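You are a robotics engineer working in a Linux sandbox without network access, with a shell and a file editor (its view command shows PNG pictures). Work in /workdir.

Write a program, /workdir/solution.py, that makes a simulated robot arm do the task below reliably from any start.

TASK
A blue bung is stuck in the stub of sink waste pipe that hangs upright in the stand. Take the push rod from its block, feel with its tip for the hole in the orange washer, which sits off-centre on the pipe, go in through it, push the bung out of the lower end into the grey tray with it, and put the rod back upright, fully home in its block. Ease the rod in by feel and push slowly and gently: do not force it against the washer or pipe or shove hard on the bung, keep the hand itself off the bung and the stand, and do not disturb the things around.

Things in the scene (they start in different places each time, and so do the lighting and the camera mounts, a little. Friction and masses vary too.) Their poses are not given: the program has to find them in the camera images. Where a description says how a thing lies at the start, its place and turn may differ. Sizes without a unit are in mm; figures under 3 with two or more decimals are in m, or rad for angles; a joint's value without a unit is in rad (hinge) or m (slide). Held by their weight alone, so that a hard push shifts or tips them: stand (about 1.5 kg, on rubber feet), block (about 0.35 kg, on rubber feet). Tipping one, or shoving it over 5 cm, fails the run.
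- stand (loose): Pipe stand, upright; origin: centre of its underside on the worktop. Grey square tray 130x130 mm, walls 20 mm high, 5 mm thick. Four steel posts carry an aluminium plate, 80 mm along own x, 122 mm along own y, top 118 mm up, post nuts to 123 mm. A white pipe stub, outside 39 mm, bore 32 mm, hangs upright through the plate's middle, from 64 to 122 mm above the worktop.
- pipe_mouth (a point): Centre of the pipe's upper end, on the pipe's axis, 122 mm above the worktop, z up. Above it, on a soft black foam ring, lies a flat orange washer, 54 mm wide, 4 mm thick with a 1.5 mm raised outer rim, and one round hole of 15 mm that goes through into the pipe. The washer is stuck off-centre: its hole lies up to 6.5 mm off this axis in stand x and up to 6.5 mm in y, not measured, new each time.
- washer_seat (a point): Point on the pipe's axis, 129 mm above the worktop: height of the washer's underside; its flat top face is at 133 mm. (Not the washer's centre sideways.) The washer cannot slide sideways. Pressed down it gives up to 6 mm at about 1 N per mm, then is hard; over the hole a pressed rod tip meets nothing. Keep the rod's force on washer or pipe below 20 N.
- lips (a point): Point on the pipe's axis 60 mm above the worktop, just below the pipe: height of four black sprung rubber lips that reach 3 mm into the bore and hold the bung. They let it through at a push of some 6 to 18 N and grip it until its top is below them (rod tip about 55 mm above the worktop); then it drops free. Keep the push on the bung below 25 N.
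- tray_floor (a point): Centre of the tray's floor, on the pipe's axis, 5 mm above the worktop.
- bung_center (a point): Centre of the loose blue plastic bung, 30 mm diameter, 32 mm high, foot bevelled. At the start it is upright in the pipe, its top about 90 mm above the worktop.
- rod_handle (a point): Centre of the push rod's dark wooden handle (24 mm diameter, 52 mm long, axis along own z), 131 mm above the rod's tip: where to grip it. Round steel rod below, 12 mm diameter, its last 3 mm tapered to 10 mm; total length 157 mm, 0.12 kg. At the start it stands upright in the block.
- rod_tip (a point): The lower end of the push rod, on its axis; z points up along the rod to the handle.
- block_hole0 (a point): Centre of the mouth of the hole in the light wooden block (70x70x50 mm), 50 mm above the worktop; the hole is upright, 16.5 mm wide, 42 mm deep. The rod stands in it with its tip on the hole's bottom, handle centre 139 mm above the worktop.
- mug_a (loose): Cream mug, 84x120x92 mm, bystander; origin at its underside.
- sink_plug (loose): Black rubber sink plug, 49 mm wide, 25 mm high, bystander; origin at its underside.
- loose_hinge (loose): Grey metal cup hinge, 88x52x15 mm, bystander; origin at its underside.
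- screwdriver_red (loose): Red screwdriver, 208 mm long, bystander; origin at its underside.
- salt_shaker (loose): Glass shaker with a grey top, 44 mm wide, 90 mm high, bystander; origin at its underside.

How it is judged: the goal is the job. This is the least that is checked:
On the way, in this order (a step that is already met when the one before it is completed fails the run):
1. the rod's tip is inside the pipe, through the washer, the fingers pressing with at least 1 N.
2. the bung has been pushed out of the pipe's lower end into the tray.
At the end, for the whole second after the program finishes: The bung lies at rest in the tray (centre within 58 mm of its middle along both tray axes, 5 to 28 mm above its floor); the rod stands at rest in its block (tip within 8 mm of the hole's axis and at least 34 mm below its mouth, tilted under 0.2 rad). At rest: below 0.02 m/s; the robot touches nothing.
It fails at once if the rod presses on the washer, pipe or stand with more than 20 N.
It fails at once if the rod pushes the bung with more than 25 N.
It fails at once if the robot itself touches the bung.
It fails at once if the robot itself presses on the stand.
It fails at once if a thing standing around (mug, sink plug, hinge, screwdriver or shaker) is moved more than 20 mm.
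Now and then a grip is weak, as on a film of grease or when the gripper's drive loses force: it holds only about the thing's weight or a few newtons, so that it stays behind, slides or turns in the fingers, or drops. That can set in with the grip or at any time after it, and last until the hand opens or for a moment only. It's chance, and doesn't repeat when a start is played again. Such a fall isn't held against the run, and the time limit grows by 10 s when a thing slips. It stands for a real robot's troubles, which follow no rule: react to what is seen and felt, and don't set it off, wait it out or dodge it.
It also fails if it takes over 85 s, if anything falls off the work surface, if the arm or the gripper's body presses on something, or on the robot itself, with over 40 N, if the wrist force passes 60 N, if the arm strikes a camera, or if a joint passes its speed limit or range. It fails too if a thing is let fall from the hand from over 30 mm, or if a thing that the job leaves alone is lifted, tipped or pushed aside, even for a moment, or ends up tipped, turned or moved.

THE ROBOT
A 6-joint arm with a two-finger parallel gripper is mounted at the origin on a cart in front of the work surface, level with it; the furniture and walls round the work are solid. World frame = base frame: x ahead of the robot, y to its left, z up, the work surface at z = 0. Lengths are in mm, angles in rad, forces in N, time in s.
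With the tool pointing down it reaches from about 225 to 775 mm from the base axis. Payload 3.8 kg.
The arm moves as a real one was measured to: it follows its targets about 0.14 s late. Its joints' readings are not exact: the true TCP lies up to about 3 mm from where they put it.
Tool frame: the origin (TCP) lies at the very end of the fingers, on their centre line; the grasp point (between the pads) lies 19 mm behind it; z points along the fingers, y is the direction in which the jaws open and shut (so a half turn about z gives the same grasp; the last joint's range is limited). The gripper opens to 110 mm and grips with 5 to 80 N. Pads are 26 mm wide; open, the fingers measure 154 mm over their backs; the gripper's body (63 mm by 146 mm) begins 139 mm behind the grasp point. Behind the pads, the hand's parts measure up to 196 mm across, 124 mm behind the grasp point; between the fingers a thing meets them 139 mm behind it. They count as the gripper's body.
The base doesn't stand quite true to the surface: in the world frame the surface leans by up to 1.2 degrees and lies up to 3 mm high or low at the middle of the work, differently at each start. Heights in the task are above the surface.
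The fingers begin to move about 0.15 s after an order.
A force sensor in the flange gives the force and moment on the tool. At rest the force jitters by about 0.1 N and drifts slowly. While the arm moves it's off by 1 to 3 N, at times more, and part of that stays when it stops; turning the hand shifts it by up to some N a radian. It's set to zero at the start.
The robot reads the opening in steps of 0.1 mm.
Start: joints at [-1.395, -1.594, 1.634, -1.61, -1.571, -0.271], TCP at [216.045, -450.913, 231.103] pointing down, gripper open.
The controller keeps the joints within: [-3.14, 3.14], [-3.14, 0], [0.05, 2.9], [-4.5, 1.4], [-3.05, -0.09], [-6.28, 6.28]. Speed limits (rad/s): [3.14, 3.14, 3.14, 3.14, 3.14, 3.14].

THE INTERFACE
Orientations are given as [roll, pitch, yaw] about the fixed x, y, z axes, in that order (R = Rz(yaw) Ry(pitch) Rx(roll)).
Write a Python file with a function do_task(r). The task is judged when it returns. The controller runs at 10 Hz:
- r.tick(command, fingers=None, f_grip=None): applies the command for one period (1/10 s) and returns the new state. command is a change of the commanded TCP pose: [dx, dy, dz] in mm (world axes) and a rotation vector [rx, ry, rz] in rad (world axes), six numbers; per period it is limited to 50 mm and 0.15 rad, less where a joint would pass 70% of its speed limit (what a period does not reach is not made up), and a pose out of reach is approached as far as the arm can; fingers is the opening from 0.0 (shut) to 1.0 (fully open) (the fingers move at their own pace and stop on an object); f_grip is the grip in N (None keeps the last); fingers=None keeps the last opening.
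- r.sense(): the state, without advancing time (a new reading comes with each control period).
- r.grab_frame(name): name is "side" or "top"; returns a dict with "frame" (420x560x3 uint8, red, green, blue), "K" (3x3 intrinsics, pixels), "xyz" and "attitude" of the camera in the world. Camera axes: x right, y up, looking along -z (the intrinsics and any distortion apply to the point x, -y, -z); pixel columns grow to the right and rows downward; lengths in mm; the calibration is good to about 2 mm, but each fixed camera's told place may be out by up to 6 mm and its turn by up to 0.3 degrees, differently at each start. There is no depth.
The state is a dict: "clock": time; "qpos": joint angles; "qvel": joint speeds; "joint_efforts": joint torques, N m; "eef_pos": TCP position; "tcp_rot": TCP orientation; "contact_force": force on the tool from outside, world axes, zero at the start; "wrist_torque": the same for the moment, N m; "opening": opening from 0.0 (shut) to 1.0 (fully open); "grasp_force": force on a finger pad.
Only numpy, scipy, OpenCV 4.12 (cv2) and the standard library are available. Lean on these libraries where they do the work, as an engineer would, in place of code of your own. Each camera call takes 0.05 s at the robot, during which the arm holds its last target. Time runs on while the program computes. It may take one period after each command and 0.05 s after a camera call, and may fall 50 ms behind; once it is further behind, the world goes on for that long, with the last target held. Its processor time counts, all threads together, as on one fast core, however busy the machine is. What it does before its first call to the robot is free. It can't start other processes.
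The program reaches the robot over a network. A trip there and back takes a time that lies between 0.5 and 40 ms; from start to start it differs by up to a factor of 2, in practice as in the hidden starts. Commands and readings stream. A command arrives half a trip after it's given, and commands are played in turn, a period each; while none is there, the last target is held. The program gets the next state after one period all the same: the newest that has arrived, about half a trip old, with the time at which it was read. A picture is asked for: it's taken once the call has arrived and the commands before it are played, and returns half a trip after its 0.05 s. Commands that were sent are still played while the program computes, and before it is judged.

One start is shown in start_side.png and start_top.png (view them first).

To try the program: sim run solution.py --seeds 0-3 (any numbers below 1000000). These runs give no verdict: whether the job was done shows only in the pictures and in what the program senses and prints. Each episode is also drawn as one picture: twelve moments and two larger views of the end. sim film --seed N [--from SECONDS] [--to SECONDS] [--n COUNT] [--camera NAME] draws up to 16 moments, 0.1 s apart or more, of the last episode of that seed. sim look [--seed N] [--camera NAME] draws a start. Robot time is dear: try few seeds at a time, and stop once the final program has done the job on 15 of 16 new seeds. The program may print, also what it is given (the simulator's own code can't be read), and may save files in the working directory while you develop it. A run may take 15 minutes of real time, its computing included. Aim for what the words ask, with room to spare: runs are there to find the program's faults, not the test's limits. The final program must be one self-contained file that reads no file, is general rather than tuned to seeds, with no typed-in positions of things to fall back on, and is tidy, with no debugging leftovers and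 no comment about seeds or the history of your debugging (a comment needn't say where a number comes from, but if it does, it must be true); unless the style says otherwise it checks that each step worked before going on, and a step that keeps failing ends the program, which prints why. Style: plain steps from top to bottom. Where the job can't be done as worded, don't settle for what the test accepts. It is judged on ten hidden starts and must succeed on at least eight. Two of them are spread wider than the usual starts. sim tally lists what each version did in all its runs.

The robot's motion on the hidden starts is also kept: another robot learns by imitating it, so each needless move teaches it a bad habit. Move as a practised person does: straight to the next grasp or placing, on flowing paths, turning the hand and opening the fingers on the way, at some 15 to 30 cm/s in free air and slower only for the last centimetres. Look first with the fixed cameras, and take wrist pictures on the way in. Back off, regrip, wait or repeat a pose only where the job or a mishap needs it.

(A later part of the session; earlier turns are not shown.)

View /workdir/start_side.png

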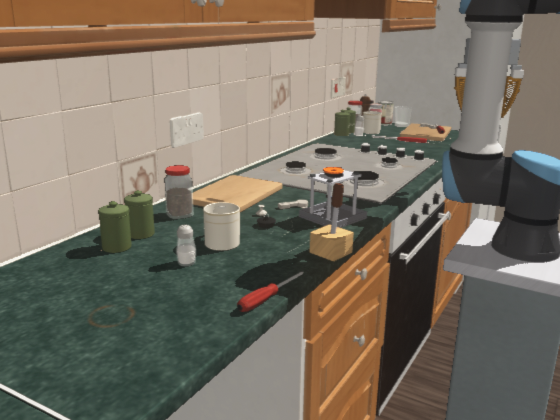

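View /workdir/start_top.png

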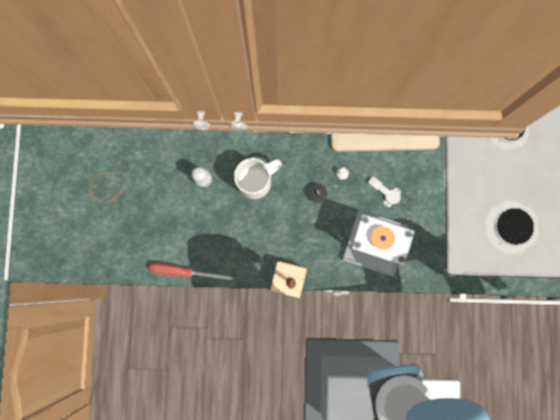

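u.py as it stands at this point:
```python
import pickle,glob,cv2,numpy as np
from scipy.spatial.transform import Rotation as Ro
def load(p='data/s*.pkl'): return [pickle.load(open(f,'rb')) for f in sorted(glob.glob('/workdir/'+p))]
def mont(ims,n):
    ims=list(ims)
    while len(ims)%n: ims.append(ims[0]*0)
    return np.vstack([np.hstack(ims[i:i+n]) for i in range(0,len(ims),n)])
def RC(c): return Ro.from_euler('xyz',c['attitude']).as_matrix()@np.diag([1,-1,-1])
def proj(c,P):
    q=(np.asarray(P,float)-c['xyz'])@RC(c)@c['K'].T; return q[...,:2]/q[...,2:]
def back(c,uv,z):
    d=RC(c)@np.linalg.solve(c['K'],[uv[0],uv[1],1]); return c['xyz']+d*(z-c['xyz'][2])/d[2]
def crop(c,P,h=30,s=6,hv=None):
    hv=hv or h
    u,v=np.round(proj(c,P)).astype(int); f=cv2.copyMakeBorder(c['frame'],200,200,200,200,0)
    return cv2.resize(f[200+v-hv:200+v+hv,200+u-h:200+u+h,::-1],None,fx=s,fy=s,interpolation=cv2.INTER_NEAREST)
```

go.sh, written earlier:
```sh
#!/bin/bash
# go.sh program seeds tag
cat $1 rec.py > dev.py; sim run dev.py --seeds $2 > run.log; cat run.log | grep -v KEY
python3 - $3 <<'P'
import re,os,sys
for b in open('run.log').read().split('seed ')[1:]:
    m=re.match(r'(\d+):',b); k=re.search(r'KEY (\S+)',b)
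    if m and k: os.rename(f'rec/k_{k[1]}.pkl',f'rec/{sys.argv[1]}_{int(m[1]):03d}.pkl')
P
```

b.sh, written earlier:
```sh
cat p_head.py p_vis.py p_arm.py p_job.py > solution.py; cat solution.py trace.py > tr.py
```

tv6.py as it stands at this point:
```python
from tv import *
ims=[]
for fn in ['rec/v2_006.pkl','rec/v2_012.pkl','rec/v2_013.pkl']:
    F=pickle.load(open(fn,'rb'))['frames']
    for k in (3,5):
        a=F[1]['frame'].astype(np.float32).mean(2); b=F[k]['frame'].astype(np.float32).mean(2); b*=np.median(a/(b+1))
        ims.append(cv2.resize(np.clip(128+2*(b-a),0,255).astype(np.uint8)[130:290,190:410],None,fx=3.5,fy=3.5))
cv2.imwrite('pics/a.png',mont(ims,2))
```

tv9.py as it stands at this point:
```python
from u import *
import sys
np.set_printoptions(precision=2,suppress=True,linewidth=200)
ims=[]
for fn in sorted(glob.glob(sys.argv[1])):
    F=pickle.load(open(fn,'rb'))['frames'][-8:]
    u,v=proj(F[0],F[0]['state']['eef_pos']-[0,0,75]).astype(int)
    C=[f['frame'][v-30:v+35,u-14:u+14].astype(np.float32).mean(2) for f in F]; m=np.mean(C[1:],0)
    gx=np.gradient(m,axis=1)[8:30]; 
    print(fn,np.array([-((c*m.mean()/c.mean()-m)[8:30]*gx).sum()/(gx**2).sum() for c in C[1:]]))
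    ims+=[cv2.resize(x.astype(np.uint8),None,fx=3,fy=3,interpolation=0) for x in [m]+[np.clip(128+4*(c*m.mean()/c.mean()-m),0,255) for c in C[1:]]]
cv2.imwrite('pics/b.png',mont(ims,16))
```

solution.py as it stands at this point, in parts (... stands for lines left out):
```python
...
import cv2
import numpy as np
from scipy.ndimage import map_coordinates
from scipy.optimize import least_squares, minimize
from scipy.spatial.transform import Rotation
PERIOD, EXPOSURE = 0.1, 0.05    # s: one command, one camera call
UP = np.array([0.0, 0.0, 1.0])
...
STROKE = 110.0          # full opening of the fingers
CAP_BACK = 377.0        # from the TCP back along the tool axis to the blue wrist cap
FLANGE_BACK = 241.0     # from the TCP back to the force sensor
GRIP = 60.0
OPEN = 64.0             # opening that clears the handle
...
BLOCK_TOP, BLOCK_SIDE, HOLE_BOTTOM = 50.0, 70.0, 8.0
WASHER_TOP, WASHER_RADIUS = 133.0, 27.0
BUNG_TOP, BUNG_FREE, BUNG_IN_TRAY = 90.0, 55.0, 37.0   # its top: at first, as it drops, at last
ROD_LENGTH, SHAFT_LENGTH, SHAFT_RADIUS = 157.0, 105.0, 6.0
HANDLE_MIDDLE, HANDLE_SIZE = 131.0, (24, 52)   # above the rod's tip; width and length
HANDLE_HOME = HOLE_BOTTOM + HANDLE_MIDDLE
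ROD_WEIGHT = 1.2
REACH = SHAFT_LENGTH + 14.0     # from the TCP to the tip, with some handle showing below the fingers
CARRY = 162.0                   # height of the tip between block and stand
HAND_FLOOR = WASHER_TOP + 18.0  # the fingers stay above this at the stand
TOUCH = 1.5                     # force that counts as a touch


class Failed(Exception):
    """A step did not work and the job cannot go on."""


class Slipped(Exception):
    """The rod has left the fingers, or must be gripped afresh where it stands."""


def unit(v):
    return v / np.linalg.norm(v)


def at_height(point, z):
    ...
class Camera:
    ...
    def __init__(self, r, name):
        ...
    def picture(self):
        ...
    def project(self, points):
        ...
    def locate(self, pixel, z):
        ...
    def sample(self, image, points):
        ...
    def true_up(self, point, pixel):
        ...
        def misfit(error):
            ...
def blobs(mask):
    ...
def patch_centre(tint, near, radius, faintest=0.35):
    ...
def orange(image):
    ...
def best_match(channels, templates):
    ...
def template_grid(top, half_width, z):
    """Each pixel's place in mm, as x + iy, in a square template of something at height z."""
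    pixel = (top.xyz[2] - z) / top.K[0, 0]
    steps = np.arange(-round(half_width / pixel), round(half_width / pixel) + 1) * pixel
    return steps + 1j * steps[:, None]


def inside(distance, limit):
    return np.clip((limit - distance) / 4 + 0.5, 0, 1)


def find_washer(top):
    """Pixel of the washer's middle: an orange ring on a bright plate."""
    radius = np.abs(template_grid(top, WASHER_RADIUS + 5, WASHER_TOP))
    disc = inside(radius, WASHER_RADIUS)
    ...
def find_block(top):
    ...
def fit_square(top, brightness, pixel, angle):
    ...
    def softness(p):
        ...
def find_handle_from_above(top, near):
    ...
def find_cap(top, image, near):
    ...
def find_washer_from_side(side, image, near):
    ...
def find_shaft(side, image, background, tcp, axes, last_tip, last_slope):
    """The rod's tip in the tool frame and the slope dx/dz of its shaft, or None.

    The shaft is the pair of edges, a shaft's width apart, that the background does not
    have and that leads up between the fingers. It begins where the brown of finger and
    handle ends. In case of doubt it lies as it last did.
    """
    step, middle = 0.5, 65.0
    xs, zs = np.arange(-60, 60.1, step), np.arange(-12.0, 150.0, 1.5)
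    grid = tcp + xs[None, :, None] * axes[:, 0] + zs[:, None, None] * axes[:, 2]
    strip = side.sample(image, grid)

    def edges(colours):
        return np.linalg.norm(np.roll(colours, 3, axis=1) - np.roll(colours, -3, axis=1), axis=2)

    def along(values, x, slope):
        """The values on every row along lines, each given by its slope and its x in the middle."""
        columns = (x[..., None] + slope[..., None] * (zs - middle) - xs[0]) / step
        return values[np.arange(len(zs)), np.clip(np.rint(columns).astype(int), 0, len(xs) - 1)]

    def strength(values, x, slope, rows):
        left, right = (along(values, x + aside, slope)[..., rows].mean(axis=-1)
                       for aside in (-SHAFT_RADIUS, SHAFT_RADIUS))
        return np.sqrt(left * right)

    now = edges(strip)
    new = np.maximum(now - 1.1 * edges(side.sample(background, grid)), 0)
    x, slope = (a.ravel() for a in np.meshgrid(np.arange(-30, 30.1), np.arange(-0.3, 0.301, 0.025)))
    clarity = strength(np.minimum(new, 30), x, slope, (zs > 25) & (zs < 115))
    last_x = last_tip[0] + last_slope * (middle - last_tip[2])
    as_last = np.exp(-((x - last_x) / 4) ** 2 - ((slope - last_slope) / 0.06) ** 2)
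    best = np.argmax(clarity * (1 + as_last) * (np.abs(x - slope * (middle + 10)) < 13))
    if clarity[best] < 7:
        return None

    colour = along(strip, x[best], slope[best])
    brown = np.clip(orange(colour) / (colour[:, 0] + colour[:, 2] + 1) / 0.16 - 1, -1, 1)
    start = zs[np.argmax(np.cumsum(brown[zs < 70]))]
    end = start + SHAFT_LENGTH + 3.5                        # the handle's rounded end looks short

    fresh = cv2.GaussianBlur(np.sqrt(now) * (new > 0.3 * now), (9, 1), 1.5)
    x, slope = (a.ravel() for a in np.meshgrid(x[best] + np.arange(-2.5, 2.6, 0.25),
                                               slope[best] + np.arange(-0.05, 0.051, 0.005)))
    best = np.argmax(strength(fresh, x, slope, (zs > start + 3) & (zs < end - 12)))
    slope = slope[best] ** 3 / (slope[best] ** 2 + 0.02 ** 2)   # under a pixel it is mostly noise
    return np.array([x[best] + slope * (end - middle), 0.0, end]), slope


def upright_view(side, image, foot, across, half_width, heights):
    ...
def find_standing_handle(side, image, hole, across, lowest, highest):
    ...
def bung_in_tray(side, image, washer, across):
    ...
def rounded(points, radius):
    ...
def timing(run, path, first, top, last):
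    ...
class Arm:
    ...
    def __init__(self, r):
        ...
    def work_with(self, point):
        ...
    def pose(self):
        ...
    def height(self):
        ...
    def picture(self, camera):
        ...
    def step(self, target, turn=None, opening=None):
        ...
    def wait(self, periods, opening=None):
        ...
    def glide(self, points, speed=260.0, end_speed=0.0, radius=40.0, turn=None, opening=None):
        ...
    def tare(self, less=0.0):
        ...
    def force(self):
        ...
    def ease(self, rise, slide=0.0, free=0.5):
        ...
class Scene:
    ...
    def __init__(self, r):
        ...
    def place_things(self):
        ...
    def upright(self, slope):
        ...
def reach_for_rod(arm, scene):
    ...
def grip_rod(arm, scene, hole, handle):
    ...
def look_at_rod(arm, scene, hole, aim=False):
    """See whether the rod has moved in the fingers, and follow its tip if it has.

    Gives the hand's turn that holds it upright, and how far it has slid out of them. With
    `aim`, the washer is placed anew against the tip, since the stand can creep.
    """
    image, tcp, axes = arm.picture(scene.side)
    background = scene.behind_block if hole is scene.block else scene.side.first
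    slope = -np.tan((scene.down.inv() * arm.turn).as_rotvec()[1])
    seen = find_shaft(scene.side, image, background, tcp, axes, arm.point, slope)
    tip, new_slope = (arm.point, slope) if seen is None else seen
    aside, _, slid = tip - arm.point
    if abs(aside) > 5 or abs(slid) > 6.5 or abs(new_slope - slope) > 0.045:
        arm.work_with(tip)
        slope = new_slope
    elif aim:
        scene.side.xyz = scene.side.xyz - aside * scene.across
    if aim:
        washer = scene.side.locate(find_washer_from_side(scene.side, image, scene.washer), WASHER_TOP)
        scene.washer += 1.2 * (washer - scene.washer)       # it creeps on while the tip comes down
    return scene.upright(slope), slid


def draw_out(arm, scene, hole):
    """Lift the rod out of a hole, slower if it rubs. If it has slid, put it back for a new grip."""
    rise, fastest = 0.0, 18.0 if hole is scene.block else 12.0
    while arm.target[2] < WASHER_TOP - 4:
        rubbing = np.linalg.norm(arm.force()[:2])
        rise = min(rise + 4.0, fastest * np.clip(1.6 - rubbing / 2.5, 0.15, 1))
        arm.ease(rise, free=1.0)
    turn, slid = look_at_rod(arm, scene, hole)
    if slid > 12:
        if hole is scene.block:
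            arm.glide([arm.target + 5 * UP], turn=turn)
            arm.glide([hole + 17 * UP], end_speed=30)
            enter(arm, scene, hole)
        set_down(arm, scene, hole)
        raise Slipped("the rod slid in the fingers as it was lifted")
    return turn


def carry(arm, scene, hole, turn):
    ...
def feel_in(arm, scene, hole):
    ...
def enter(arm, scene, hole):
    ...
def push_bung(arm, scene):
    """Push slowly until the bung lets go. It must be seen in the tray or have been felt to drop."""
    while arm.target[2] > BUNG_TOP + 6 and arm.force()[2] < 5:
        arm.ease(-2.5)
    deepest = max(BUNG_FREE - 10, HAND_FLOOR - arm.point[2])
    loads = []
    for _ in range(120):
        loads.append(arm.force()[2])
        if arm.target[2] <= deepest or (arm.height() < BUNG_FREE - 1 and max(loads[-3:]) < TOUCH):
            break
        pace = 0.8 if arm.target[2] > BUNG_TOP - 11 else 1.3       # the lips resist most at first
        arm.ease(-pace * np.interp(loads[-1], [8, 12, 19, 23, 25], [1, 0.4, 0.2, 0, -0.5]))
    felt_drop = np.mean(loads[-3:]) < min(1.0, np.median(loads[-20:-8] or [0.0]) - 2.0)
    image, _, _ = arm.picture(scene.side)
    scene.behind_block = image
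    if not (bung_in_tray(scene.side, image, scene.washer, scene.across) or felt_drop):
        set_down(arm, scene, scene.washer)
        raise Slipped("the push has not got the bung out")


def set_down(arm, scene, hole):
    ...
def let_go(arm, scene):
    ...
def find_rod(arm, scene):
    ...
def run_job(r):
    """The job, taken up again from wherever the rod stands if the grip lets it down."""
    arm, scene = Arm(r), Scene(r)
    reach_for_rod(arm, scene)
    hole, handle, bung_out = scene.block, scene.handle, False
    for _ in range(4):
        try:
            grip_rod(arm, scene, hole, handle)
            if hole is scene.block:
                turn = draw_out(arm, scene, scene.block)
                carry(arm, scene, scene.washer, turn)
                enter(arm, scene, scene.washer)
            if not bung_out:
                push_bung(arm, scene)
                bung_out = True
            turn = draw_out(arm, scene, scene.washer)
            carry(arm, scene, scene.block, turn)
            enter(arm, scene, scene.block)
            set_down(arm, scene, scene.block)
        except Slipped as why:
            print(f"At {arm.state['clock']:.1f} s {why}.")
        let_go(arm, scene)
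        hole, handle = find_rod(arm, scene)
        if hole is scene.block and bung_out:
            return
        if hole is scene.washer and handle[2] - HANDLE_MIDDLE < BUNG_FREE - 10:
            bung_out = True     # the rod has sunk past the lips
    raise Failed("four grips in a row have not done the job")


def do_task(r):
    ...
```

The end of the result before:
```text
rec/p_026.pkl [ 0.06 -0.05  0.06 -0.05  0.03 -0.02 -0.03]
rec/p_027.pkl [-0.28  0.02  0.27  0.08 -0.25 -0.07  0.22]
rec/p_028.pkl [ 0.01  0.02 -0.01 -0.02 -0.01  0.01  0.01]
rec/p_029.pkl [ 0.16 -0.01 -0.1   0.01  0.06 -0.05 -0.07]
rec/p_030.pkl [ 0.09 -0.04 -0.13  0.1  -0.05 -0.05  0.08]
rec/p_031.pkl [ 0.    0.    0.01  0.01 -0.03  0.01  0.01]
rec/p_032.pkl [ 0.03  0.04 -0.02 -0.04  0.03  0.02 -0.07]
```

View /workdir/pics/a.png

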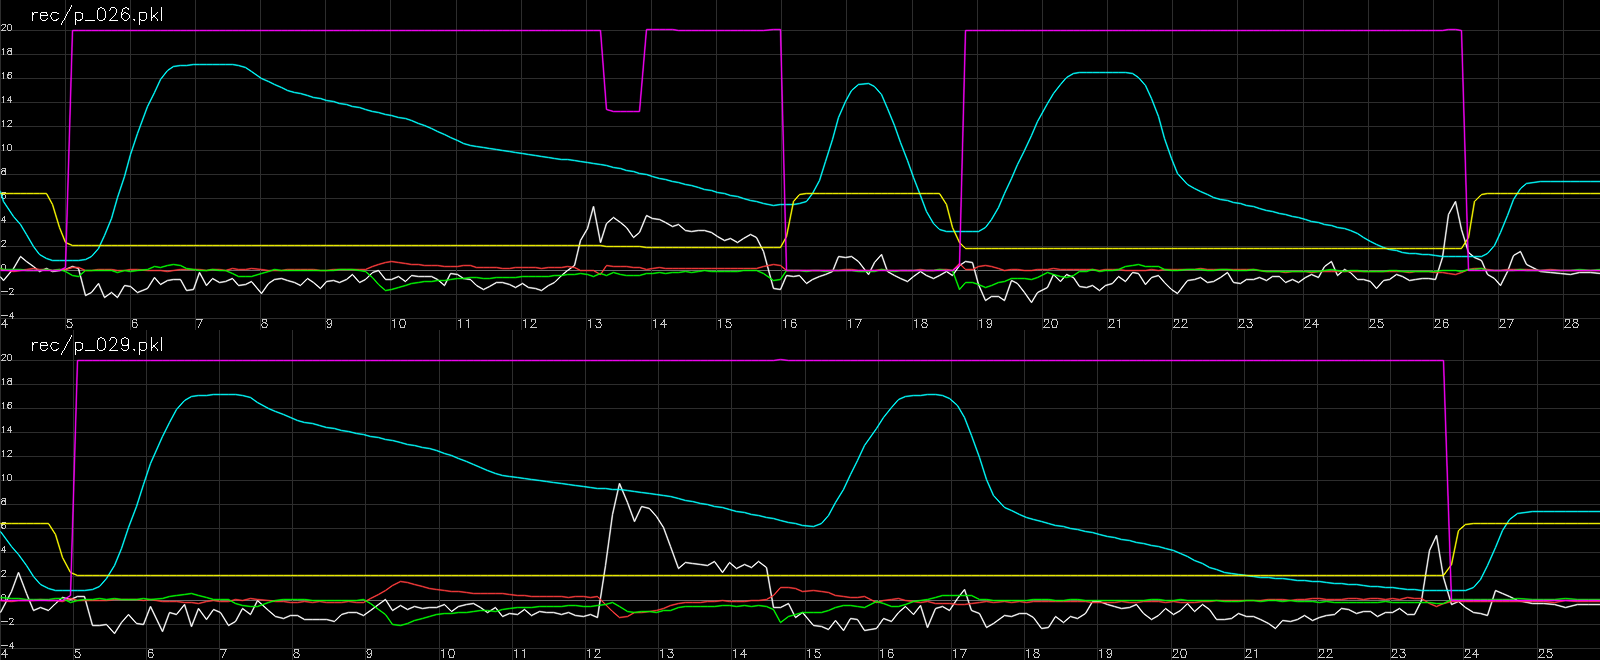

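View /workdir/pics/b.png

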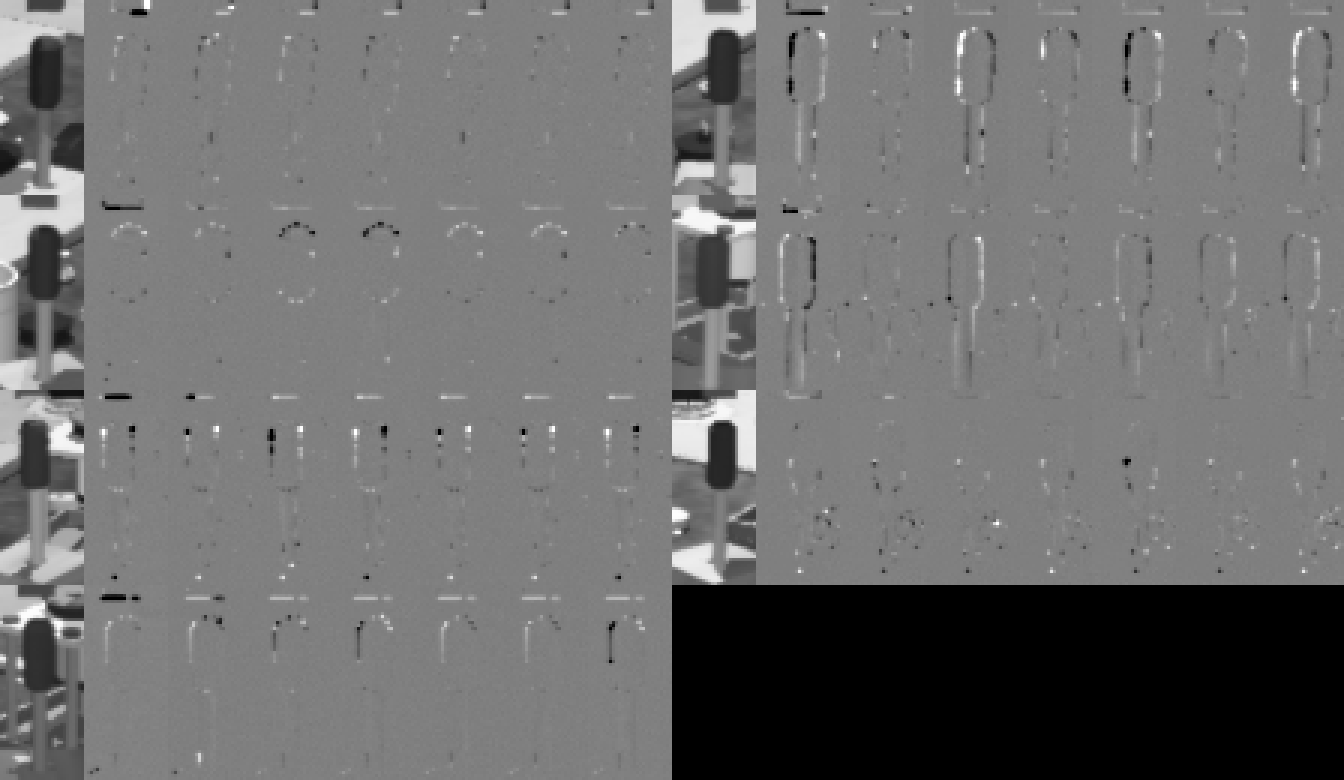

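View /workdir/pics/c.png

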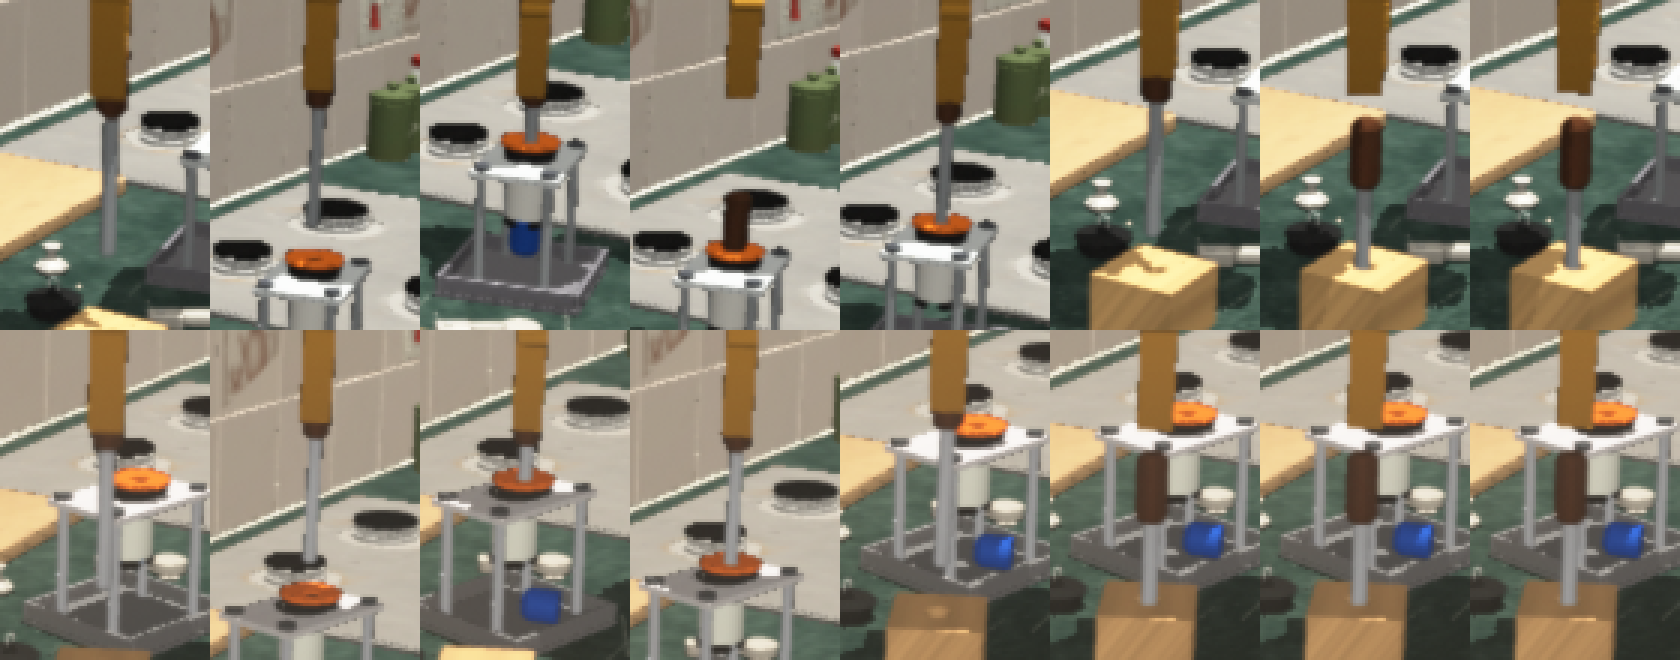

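```bash
cd /workdir; cat > rock.py <<'E'

def do_task(r):
    arm, scene = Arm(r), Scene(r)
    reach_for_rod(arm, scene)
    for variant in range(2):
        grip_rod(arm, scene, scene.block, scene.handle)
        arm.glide([arm.target+5*UP]); arm.wait(2); arm.tare(); set_down(arm, scene, scene.block)
        arm.holding=False
        if variant:
            for o in (23.5,24.5,25.5,27,28.5,30.5): arm.wait(1,opening=o)
        let_go(arm, scene)
        for k in range(24): r.grab_frame('side')
E
cat solution.py rock.py > t.py; ./go.sh t.py 27-29 r | grep seed | head -3
cat > tv10.py <<'E'
from u import *
import sys
np.set_printoptions(precision=1,suppress=True,linewidth=220)
for fn in sorted(glob.glob(sys.argv[1])):
  A=pickle.load(open(fn,'rb'))['frames'][3:]
  for F in [A[i:i+24] for i in range(0,len(A),24)]:
    u,v=proj(F[-1],F[-1]['state']['eef_pos']-[0,0,54]).astype(int)
    C=[f['frame'][v-32:v+32,u-16:u+16].astype(np.float32) for f in F]; m=np.mean(C,0)
    h=((m[...,0]>1.25*m[...,1])&(m[...,1]<100)&(m[...,2]>.55*m[...,1])).astype(np.uint8); n,l,st,_=cv2.connectedComponentsWithStats(h); k=1+np.argmax(st[1:,4]); M=cv2.dilate((l==k).astype(np.uint8),np.ones((4,4)))>0
    m=m.mean(2); gy,gx=np.gradient(m); G=np.c_[gx[M],gy[M],m[M]]
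    S=np.array([np.linalg.lstsq(G,(c.mean(2)-m)[M],rcond=None)[0][:2] for c in C])*2
    print(fn,'dt %.3f'%(F[1]['state']['clock']-F[0]['state']['clock']));print('  u mm',S[:,0]);print('  v mm',S[:,1]/.35)
E
python3 tv10.py 'rec/r_*'
```

```text
seed 27: ran (16.16 s)
seed 28: ran (16.44 s, 0.05 s of it while the program computed)
seed 29: ran (16.17 s, 0.05 s of it while the program computed)
rec/r_027.pkl dt 0.050
  u mm [-0.2 -0.2 -0.2 -0.  -0.   0.1  0.2  0.2  0.2  0.1  0.  -0.1 -0.2 -0.2 -0.2 -0.1 -0.   0.1  0.1  0.2  0.2  0.1  0.  -0. ]
  v mm [ 0.2  0.2  0.2  0.2  0.2 -0.2 -0.3 -0.3 -0.3 -0.2  0.   0.2  0.2  0.2  0.2  0.2  0.2 -0.  -0.3 -0.3 -0.3 -0.2  0.   0.2]
rec/r_027.pkl dt 0.050
  u mm [ 0.1 -0.  -0.3 -0.3 -0.3 -0.2 -0.   0.1  0.2  0.2  0.3  0.2  0.2  0.  -0.2 -0.3 -0.3 -0.3 -0.1  0.   0.2  0.2  0.2  0.2]
  v mm [-0.1  0.2  0.2  0.1  0.1  0.2  0.2  0.  -0.3 -0.2 -0.3 -0.3 -0.2  0.2  0.2  0.2  0.1  0.2  0.2  0.2 -0.  -0.2 -0.3 -0.2]
rec/r_028.pkl dt 0.058
  u mm [-0.  -0.1 -0.2 -0.1 -0.1 -0.   0.   0.1  0.1  0.1  0.1  0.1  0.  -0.1 -0.1 -0.1 -0.1 -0.1  0.   0.   0.1  0.1  0.1  0.1]
  v mm [-0.3 -0.2 -0.1 -0.2 -0.1  0.   0.1  0.3  0.4  0.2  0.1 -0.1 -0.2 -0.2 -0.2 -0.2 -0.2 -0.1  0.1  0.2  0.3  0.2  0.2  0. ]
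rec/r_028.pkl dt 0.058
  u mm [ 0.2  0.2  0.1 -0.1 -0.2 -0.2 -0.2 -0.1 -0.1  0.1  0.2  0.2  0.2  0.2  0.2  0.1 -0.1 -0.1 -0.2 -0.2 -0.1 -0.1  0.1  0.2]
  v mm [ 0.2  0.1 -0.1  0.  -0.2 -0.2 -0.2 -0.2  0.  -0.1  0.2  0.2  0.3  0.2  0.1 -0.1  0.  -0.2 -0.2 -0.2 -0.1  0.   0.   0.1]
rec/r_029.pkl dt 0.050
  u mm [-0.  -0.1 -0.1 -0.1 -0.1 -0.1 -0.   0.   0.1  0.1  0.1  0.1  0.  -0.  -0.1 -0.1 -0.1 -0.1 -0.1 -0.   0.   0.1  0.1  0.1]
  v mm [-0.  -0.5 -0.8 -0.8 -0.7 -0.3  0.1  0.4  0.7  0.6  0.6  0.6  0.4  0.1 -0.3 -0.8 -0.7 -0.6 -0.3  0.1  0.3  0.5  0.7  0.6]
rec/r_029.pkl dt 0.058
  u mm [ 0. -0.  0.  0.  0.  0. -0. -0. -0. -0. -0.  0.  0.  0. -0.  0.  0.  0. -0. -0. -0. -0.  0. -0.]
  v mm [-0.4  0.2  0.4  0.6  0.6  0.6  0.4 -0.  -0.4 -0.7 -0.8 -0.8 -0.6 -0.4  0.   0.3  0.6  0.6  0.6  0.4  0.2 -0.3 -0.6 -0.7]
```

```bash
cd /workdir; python3 - <<'E'
s=open('p_job.py').read()
s=s.replace('''        if arm.target[2] <= deepest or (arm.height() < BUNG_FREE - 1 and max(loads[-3:]) < TOUCH):
            break
        pace = 0.8 if arm.target[2] > BUNG_TOP - 11 else 1.3       # the lips resist most at first
        arm.ease(-pace * np.interp(loads[-1], [8, 12, 19, 23, 25], [1, 0.4, 0.2, 0, -0.5]))
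''','''        free = arm.height() < BUNG_FREE - 1 and max(loads[-3:]) < TOUCH
        stalled = arm.height() < deepest + 1 and loads[-1] >= TOUCH
        if free or stalled:
            break
        pace = 0.8 if arm.target[2] > BUNG_TOP - 11 else 1.3       # the lips resist most at first
        pace *= np.interp(loads[-1], [8, 12, 19, 23, 25], [1, 0.4, 0.2, 0, -0.5])
        arm.ease(-min(pace, arm.target[2] - deepest + 1))
''')
s=s.replace("abs(slid) > 6.5","abs(slid) > 7.5").replace("if slid > 12:","if slid > 11:")
s=s.replace('''        if hole is scene.block and bung_out:
            return
''','''        if hole is scene.block and bung_out:
            if abs((handle - hole) @ scene.across) > 3.5:
                arm.wait(10)    # the rod is tipping against the side of its hole
            return
''')
open('p_job.py','w').write(s)
s=open('p_vis.py').read()
s=s.replace("SHAFT_LENGTH + 3.5 ","SHAFT_LENGTH + 1.5 ")
s=s.replace('''def inside(distance, limit):
''','''def inside(distance, limit):
    """1 within the limit and 0 beyond it, with a soft edge."""
''')
open('p_vis.py','w').write(s)
s=open('p_head.py').read()
s=s.replace("The rod has left the fingers, or must be gripped afresh where it stands.","The grip has failed: the rod must be found and gripped afresh.")
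open('p_head.py','w').write(s)
E
sh b.sh; sim run solution.py --seeds 100-107
```

```text
seed 100: ran (23.07 s)
  peaks (forces smoothed over 0.04 s; joint_speed as a share of its limit): {'wrist_N': 6.89, 'joint_speed': 0.24}
  printed:
    Done: the bung is out and the rod is back in its block.
seed 101: ran (24.77 s)
  peaks (forces smoothed over 0.04 s; joint_speed as a share of its limit): {'wrist_N': 10.21, 'joint_speed': 0.22}
  printed:
    Done: the bung is out and the rod is back in its block.
seed 102: ran (24.87 s)
  peaks (forces smoothed over 0.04 s; joint_speed as a share of its limit): {'wrist_N': 11.7, 'joint_speed': 0.27}
  printed:
    Done: the bung is out and the rod is back in its block.
seed 103: ran (25.08 s)
  peaks (forces smoothed over 0.04 s; joint_speed as a share of its limit): {'wrist_N': 13.99, 'joint_speed': 0.23}
  printed:
    Done: the bung is out and the rod is back in its block.
seed 104: ran (24.77 s)
  peaks (forces smoothed over 0.04 s; joint_speed as a share of its limit): {'wrist_N': 8.88, 'joint_speed': 0.28}
  printed:
    Done: the bung is out and the rod is back in its block.
seed 105: ran (25.28 s)
  peaks (forces smoothed over 0.04 s; joint_speed as a share of its limit): {'wrist_N': 10.66, 'joint_speed': 0.25}
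  printed:
    Done: the bung is out and the rod is back in its block.
seed 106: ran (28.77 s)
  peaks (forces smoothed over 0.04 s; joint_speed as a share of its limit): {'wrist_N': 13.37, 'joint_speed': 0.24}
  printed:
    Done: the bung is out and the rod is back in its block.
seed 107: ran (24.27 s)
  peaks (forces smoothed over 0.04 s; joint_speed as a share of its limit): {'wrist_N': 6.68, 'joint_speed': 0.27}
  printed:
    Done: the bung is out and the rod is back in its block.
seed 100 drawn, picture: /workdir/pics/film_76_100.png
seed 101 drawn, picture: /workdir/pics/film_76_101.png
seed 102 drawn, picture: /workdir/pics/film_76_102.png
seed 103 drawn, picture: /workdir/pics/film_76_103.png
seed 104 drawn, picture: /workdir/pics/film_76_104.png
seed 105 drawn, picture: /workdir/pics/film_76_105.png
seed 106 drawn, picture: /workdir/pics/film_76_106.png
seed 107 drawn, picture: /workdir/pics/film_76_107.png
8 run
```

```bash
cd /workdir; sim run solution.py --seeds 108-115 | grep -v drawn; python3 - <<'E'
from u import *
fs=sorted(glob.glob('pics/film_*_1[01][0-9].png'),key=lambda f:f[-7:]); print(len(fs))
ims=[]
for f in fs:
    im=cv2.imread(f); a=im[675+110:675+340,130:480]; b=im[675+130:675+360,600+130:600+430]
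    t=np.hstack([a,b]); cv2.putText(t,f[-7:-4],(5,20),0,.7,(0,255,255),2); ims.append(cv2.resize(t,None,fx=1.25,fy=1.25))
cv2.imwrite('pics/a.png',mont(ims[:8],2));cv2.imwrite('pics/b.png',mont(ims[8:],2))
E
```

View /workdir/pics/a.png

View /workdir/pics/b.png

```text
seed 108: ran (25.48 s)
  peaks (forces smoothed over 0.04 s; joint_speed as a share of its limit): {'wrist_N': 10.67, 'joint_speed': 0.23}
  printed:
    Done: the bung is out and the rod is back in its block.
seed 109: ran (23.87 s)
  peaks (forces smoothed over 0.04 s; joint_speed as a share of its limit): {'wrist_N': 9.93, 'joint_speed': 0.21}
  printed:
    Done: the bung is out and the rod is back in its block.
seed 110: ran (23.77 s)
  peaks (forces smoothed over 0.04 s; joint_speed as a share of its limit): {'wrist_N': 7.52, 'joint_speed': 0.23}
  printed:
    Done: the bung is out and the rod is back in its block.
seed 111: ran (24.47 s)
  peaks (forces smoothed over 0.04 s; joint_speed as a share of its limit): {'wrist_N': 5.38, 'joint_speed': 0.25}
  printed:
    Done: the bung is out and the rod is back in its block.
seed 112: ran (24.77 s)
  peaks (forces smoothed over 0.04 s; joint_speed as a share of its limit): {'wrist_N': 12.58, 'joint_speed': 0.28}
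  printed:
    Done: the bung is out and the rod is back in its block.
seed 113: ran (27.37 s)
  peaks (forces smoothed over 0.04 s; joint_speed as a share of its limit): {'wrist_N': 6.18, 'joint_speed': 0.26}
  printed:
    Done: the bung is out and the rod is back in its block.
seed 114: ran (23.57 s)
  peaks (forces smoothed over 0.04 s; joint_speed as a share of its limit): {'wrist_N': 7.46, 'joint_speed': 0.27}
  printed:
    Done: the bung is out and the rod is back in its block.
seed 115: ran (23.67 s)
  peaks (forces smoothed over 0.04 s; joint_speed as a share of its limit): {'wrist_N': 6.74, 'joint_speed': 0.27}
  printed:
    Done: the bung is out and the rod is back in its block.
8 run
16
```

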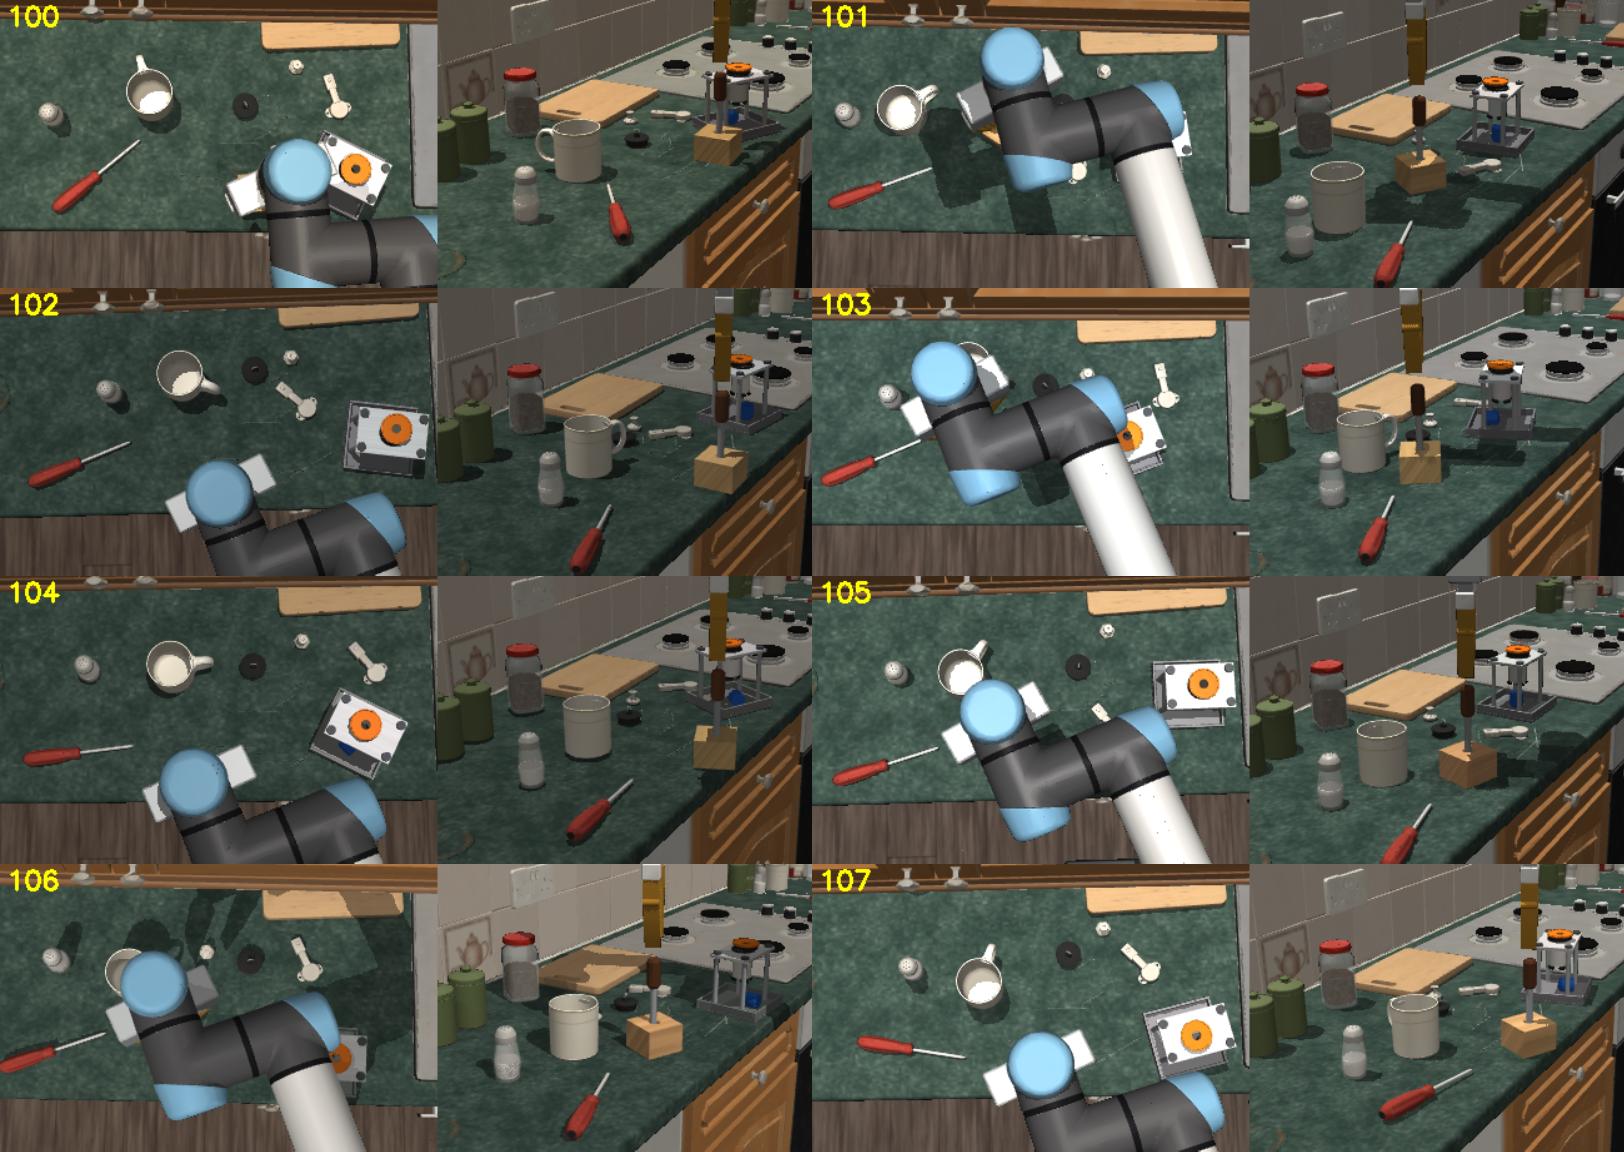

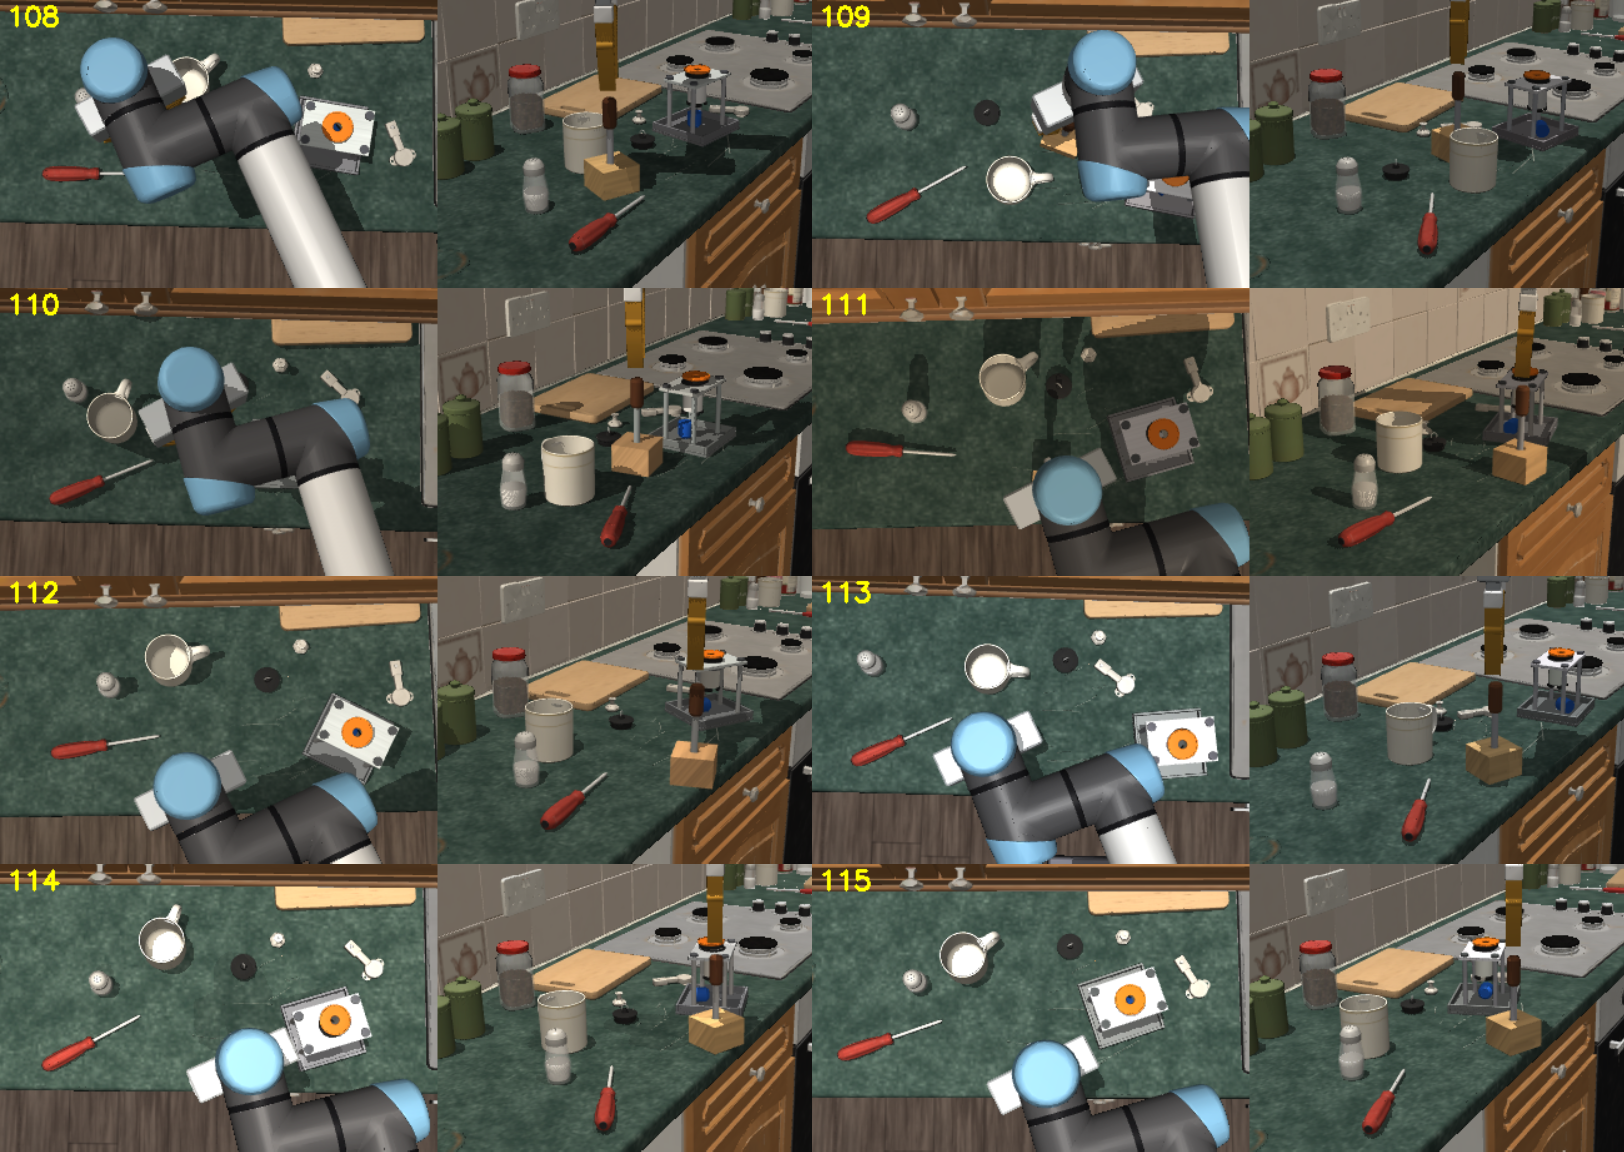

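```bash
cd /workdir; sim film --seed 100 --from 11 --to 17 --n 6 --camera side; sim tally | tail -30; python3 -m py_compile solution.py; wc -l solution.py; grep -n -i -E "seed|debug|open\(" solution.py; python3 - <<'E'
import cv2,glob,os
f=max(glob.glob('/workdir/pics/part_*100*'),key=os.path.getmtime); im=cv2.imread(f); print(im.shape); cv2.imwrite('/workdir/pics/a.png',cv2.resize(im,None,fx=1.6,fy=1.6,interpolation=cv2.INTER_CUBIC))
E
```

View /workdir/pics/a.png

```text
picture: /workdir/pics/part_1_100.png
versions 1-8: 51 runs
version 9, dev.py: 1 runs, on seeds 22; peak wrist force 2 N, highest fall 0 mm, largest shift of a thing to be left alone 1 mm
version 10, dev.py: 1 runs, on seeds 23; peak wrist force 18 N, highest fall 10 mm, largest shift of a thing to be left alone 1 mm
version 11, dev.py: 1 runs, on seeds 22; peak wrist force 6 N, highest fall 5 mm, largest shift of a thing to be left alone 1 mm
version 12, dev.py: 1 runs, on seeds 4; peak wrist force 6 N, highest fall 7 mm, largest shift of a thing to be left alone 1 mm
version 13, dev.py: 1 runs, on seeds 5; peak wrist force 6 N, highest fall 11 mm, largest shift of a thing to be left alone 1 mm
version 14, dev.py: 1 runs, on seeds 24; peak wrist force 2 N, highest fall 116 mm, largest shift of a thing to be left alone 28 mm
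version 15, dev.py: 1 runs, on seeds 25; peak wrist force 9 N, highest fall 135 mm, largest shift of a thing to be left alone 32 mm
version 16, dev.py: 4 runs, on seeds 26-29; peak wrist force 9 N, highest fall 16 mm, largest shift of a thing to be left alone 1 mm
version 17, dev.py: 2 runs, on seeds 30-31; peak wrist force 17 N, highest fall 12 mm, largest shift of a thing to be left alone 1 mm
version 18, dev.py: 1 runs, on seeds 32; peak wrist force 14 N, highest fall 9 mm, largest shift of a thing to be left alone 1 mm
version 19, dev.py: 3 runs, on seeds 27-29; peak wrist force 4 N, highest fall 0 mm, largest shift of a thing to be left alone 1 mm
version 20, solution.py as it stands: 16 runs, on seeds 100-115; peak wrist force 14 N, highest fall 17 mm, largest shift of a thing to be left alone 1 mm
647 solution.py
(600, 1200, 3)
```

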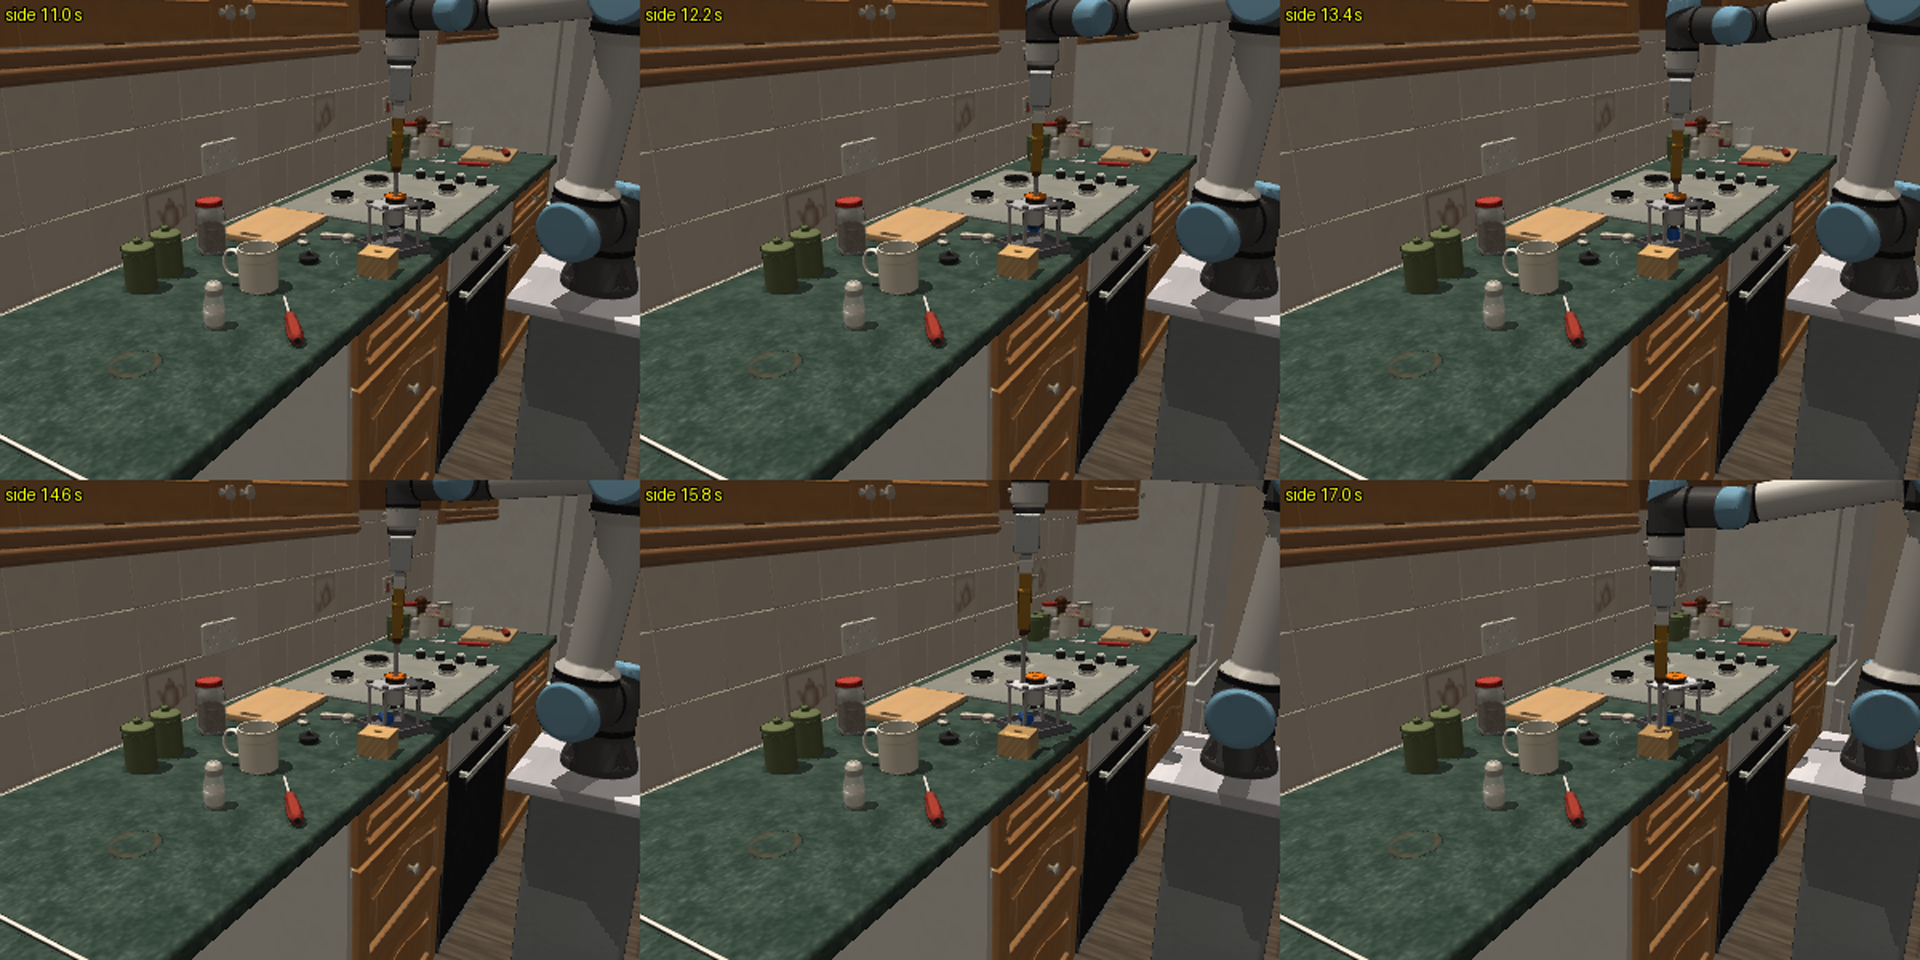

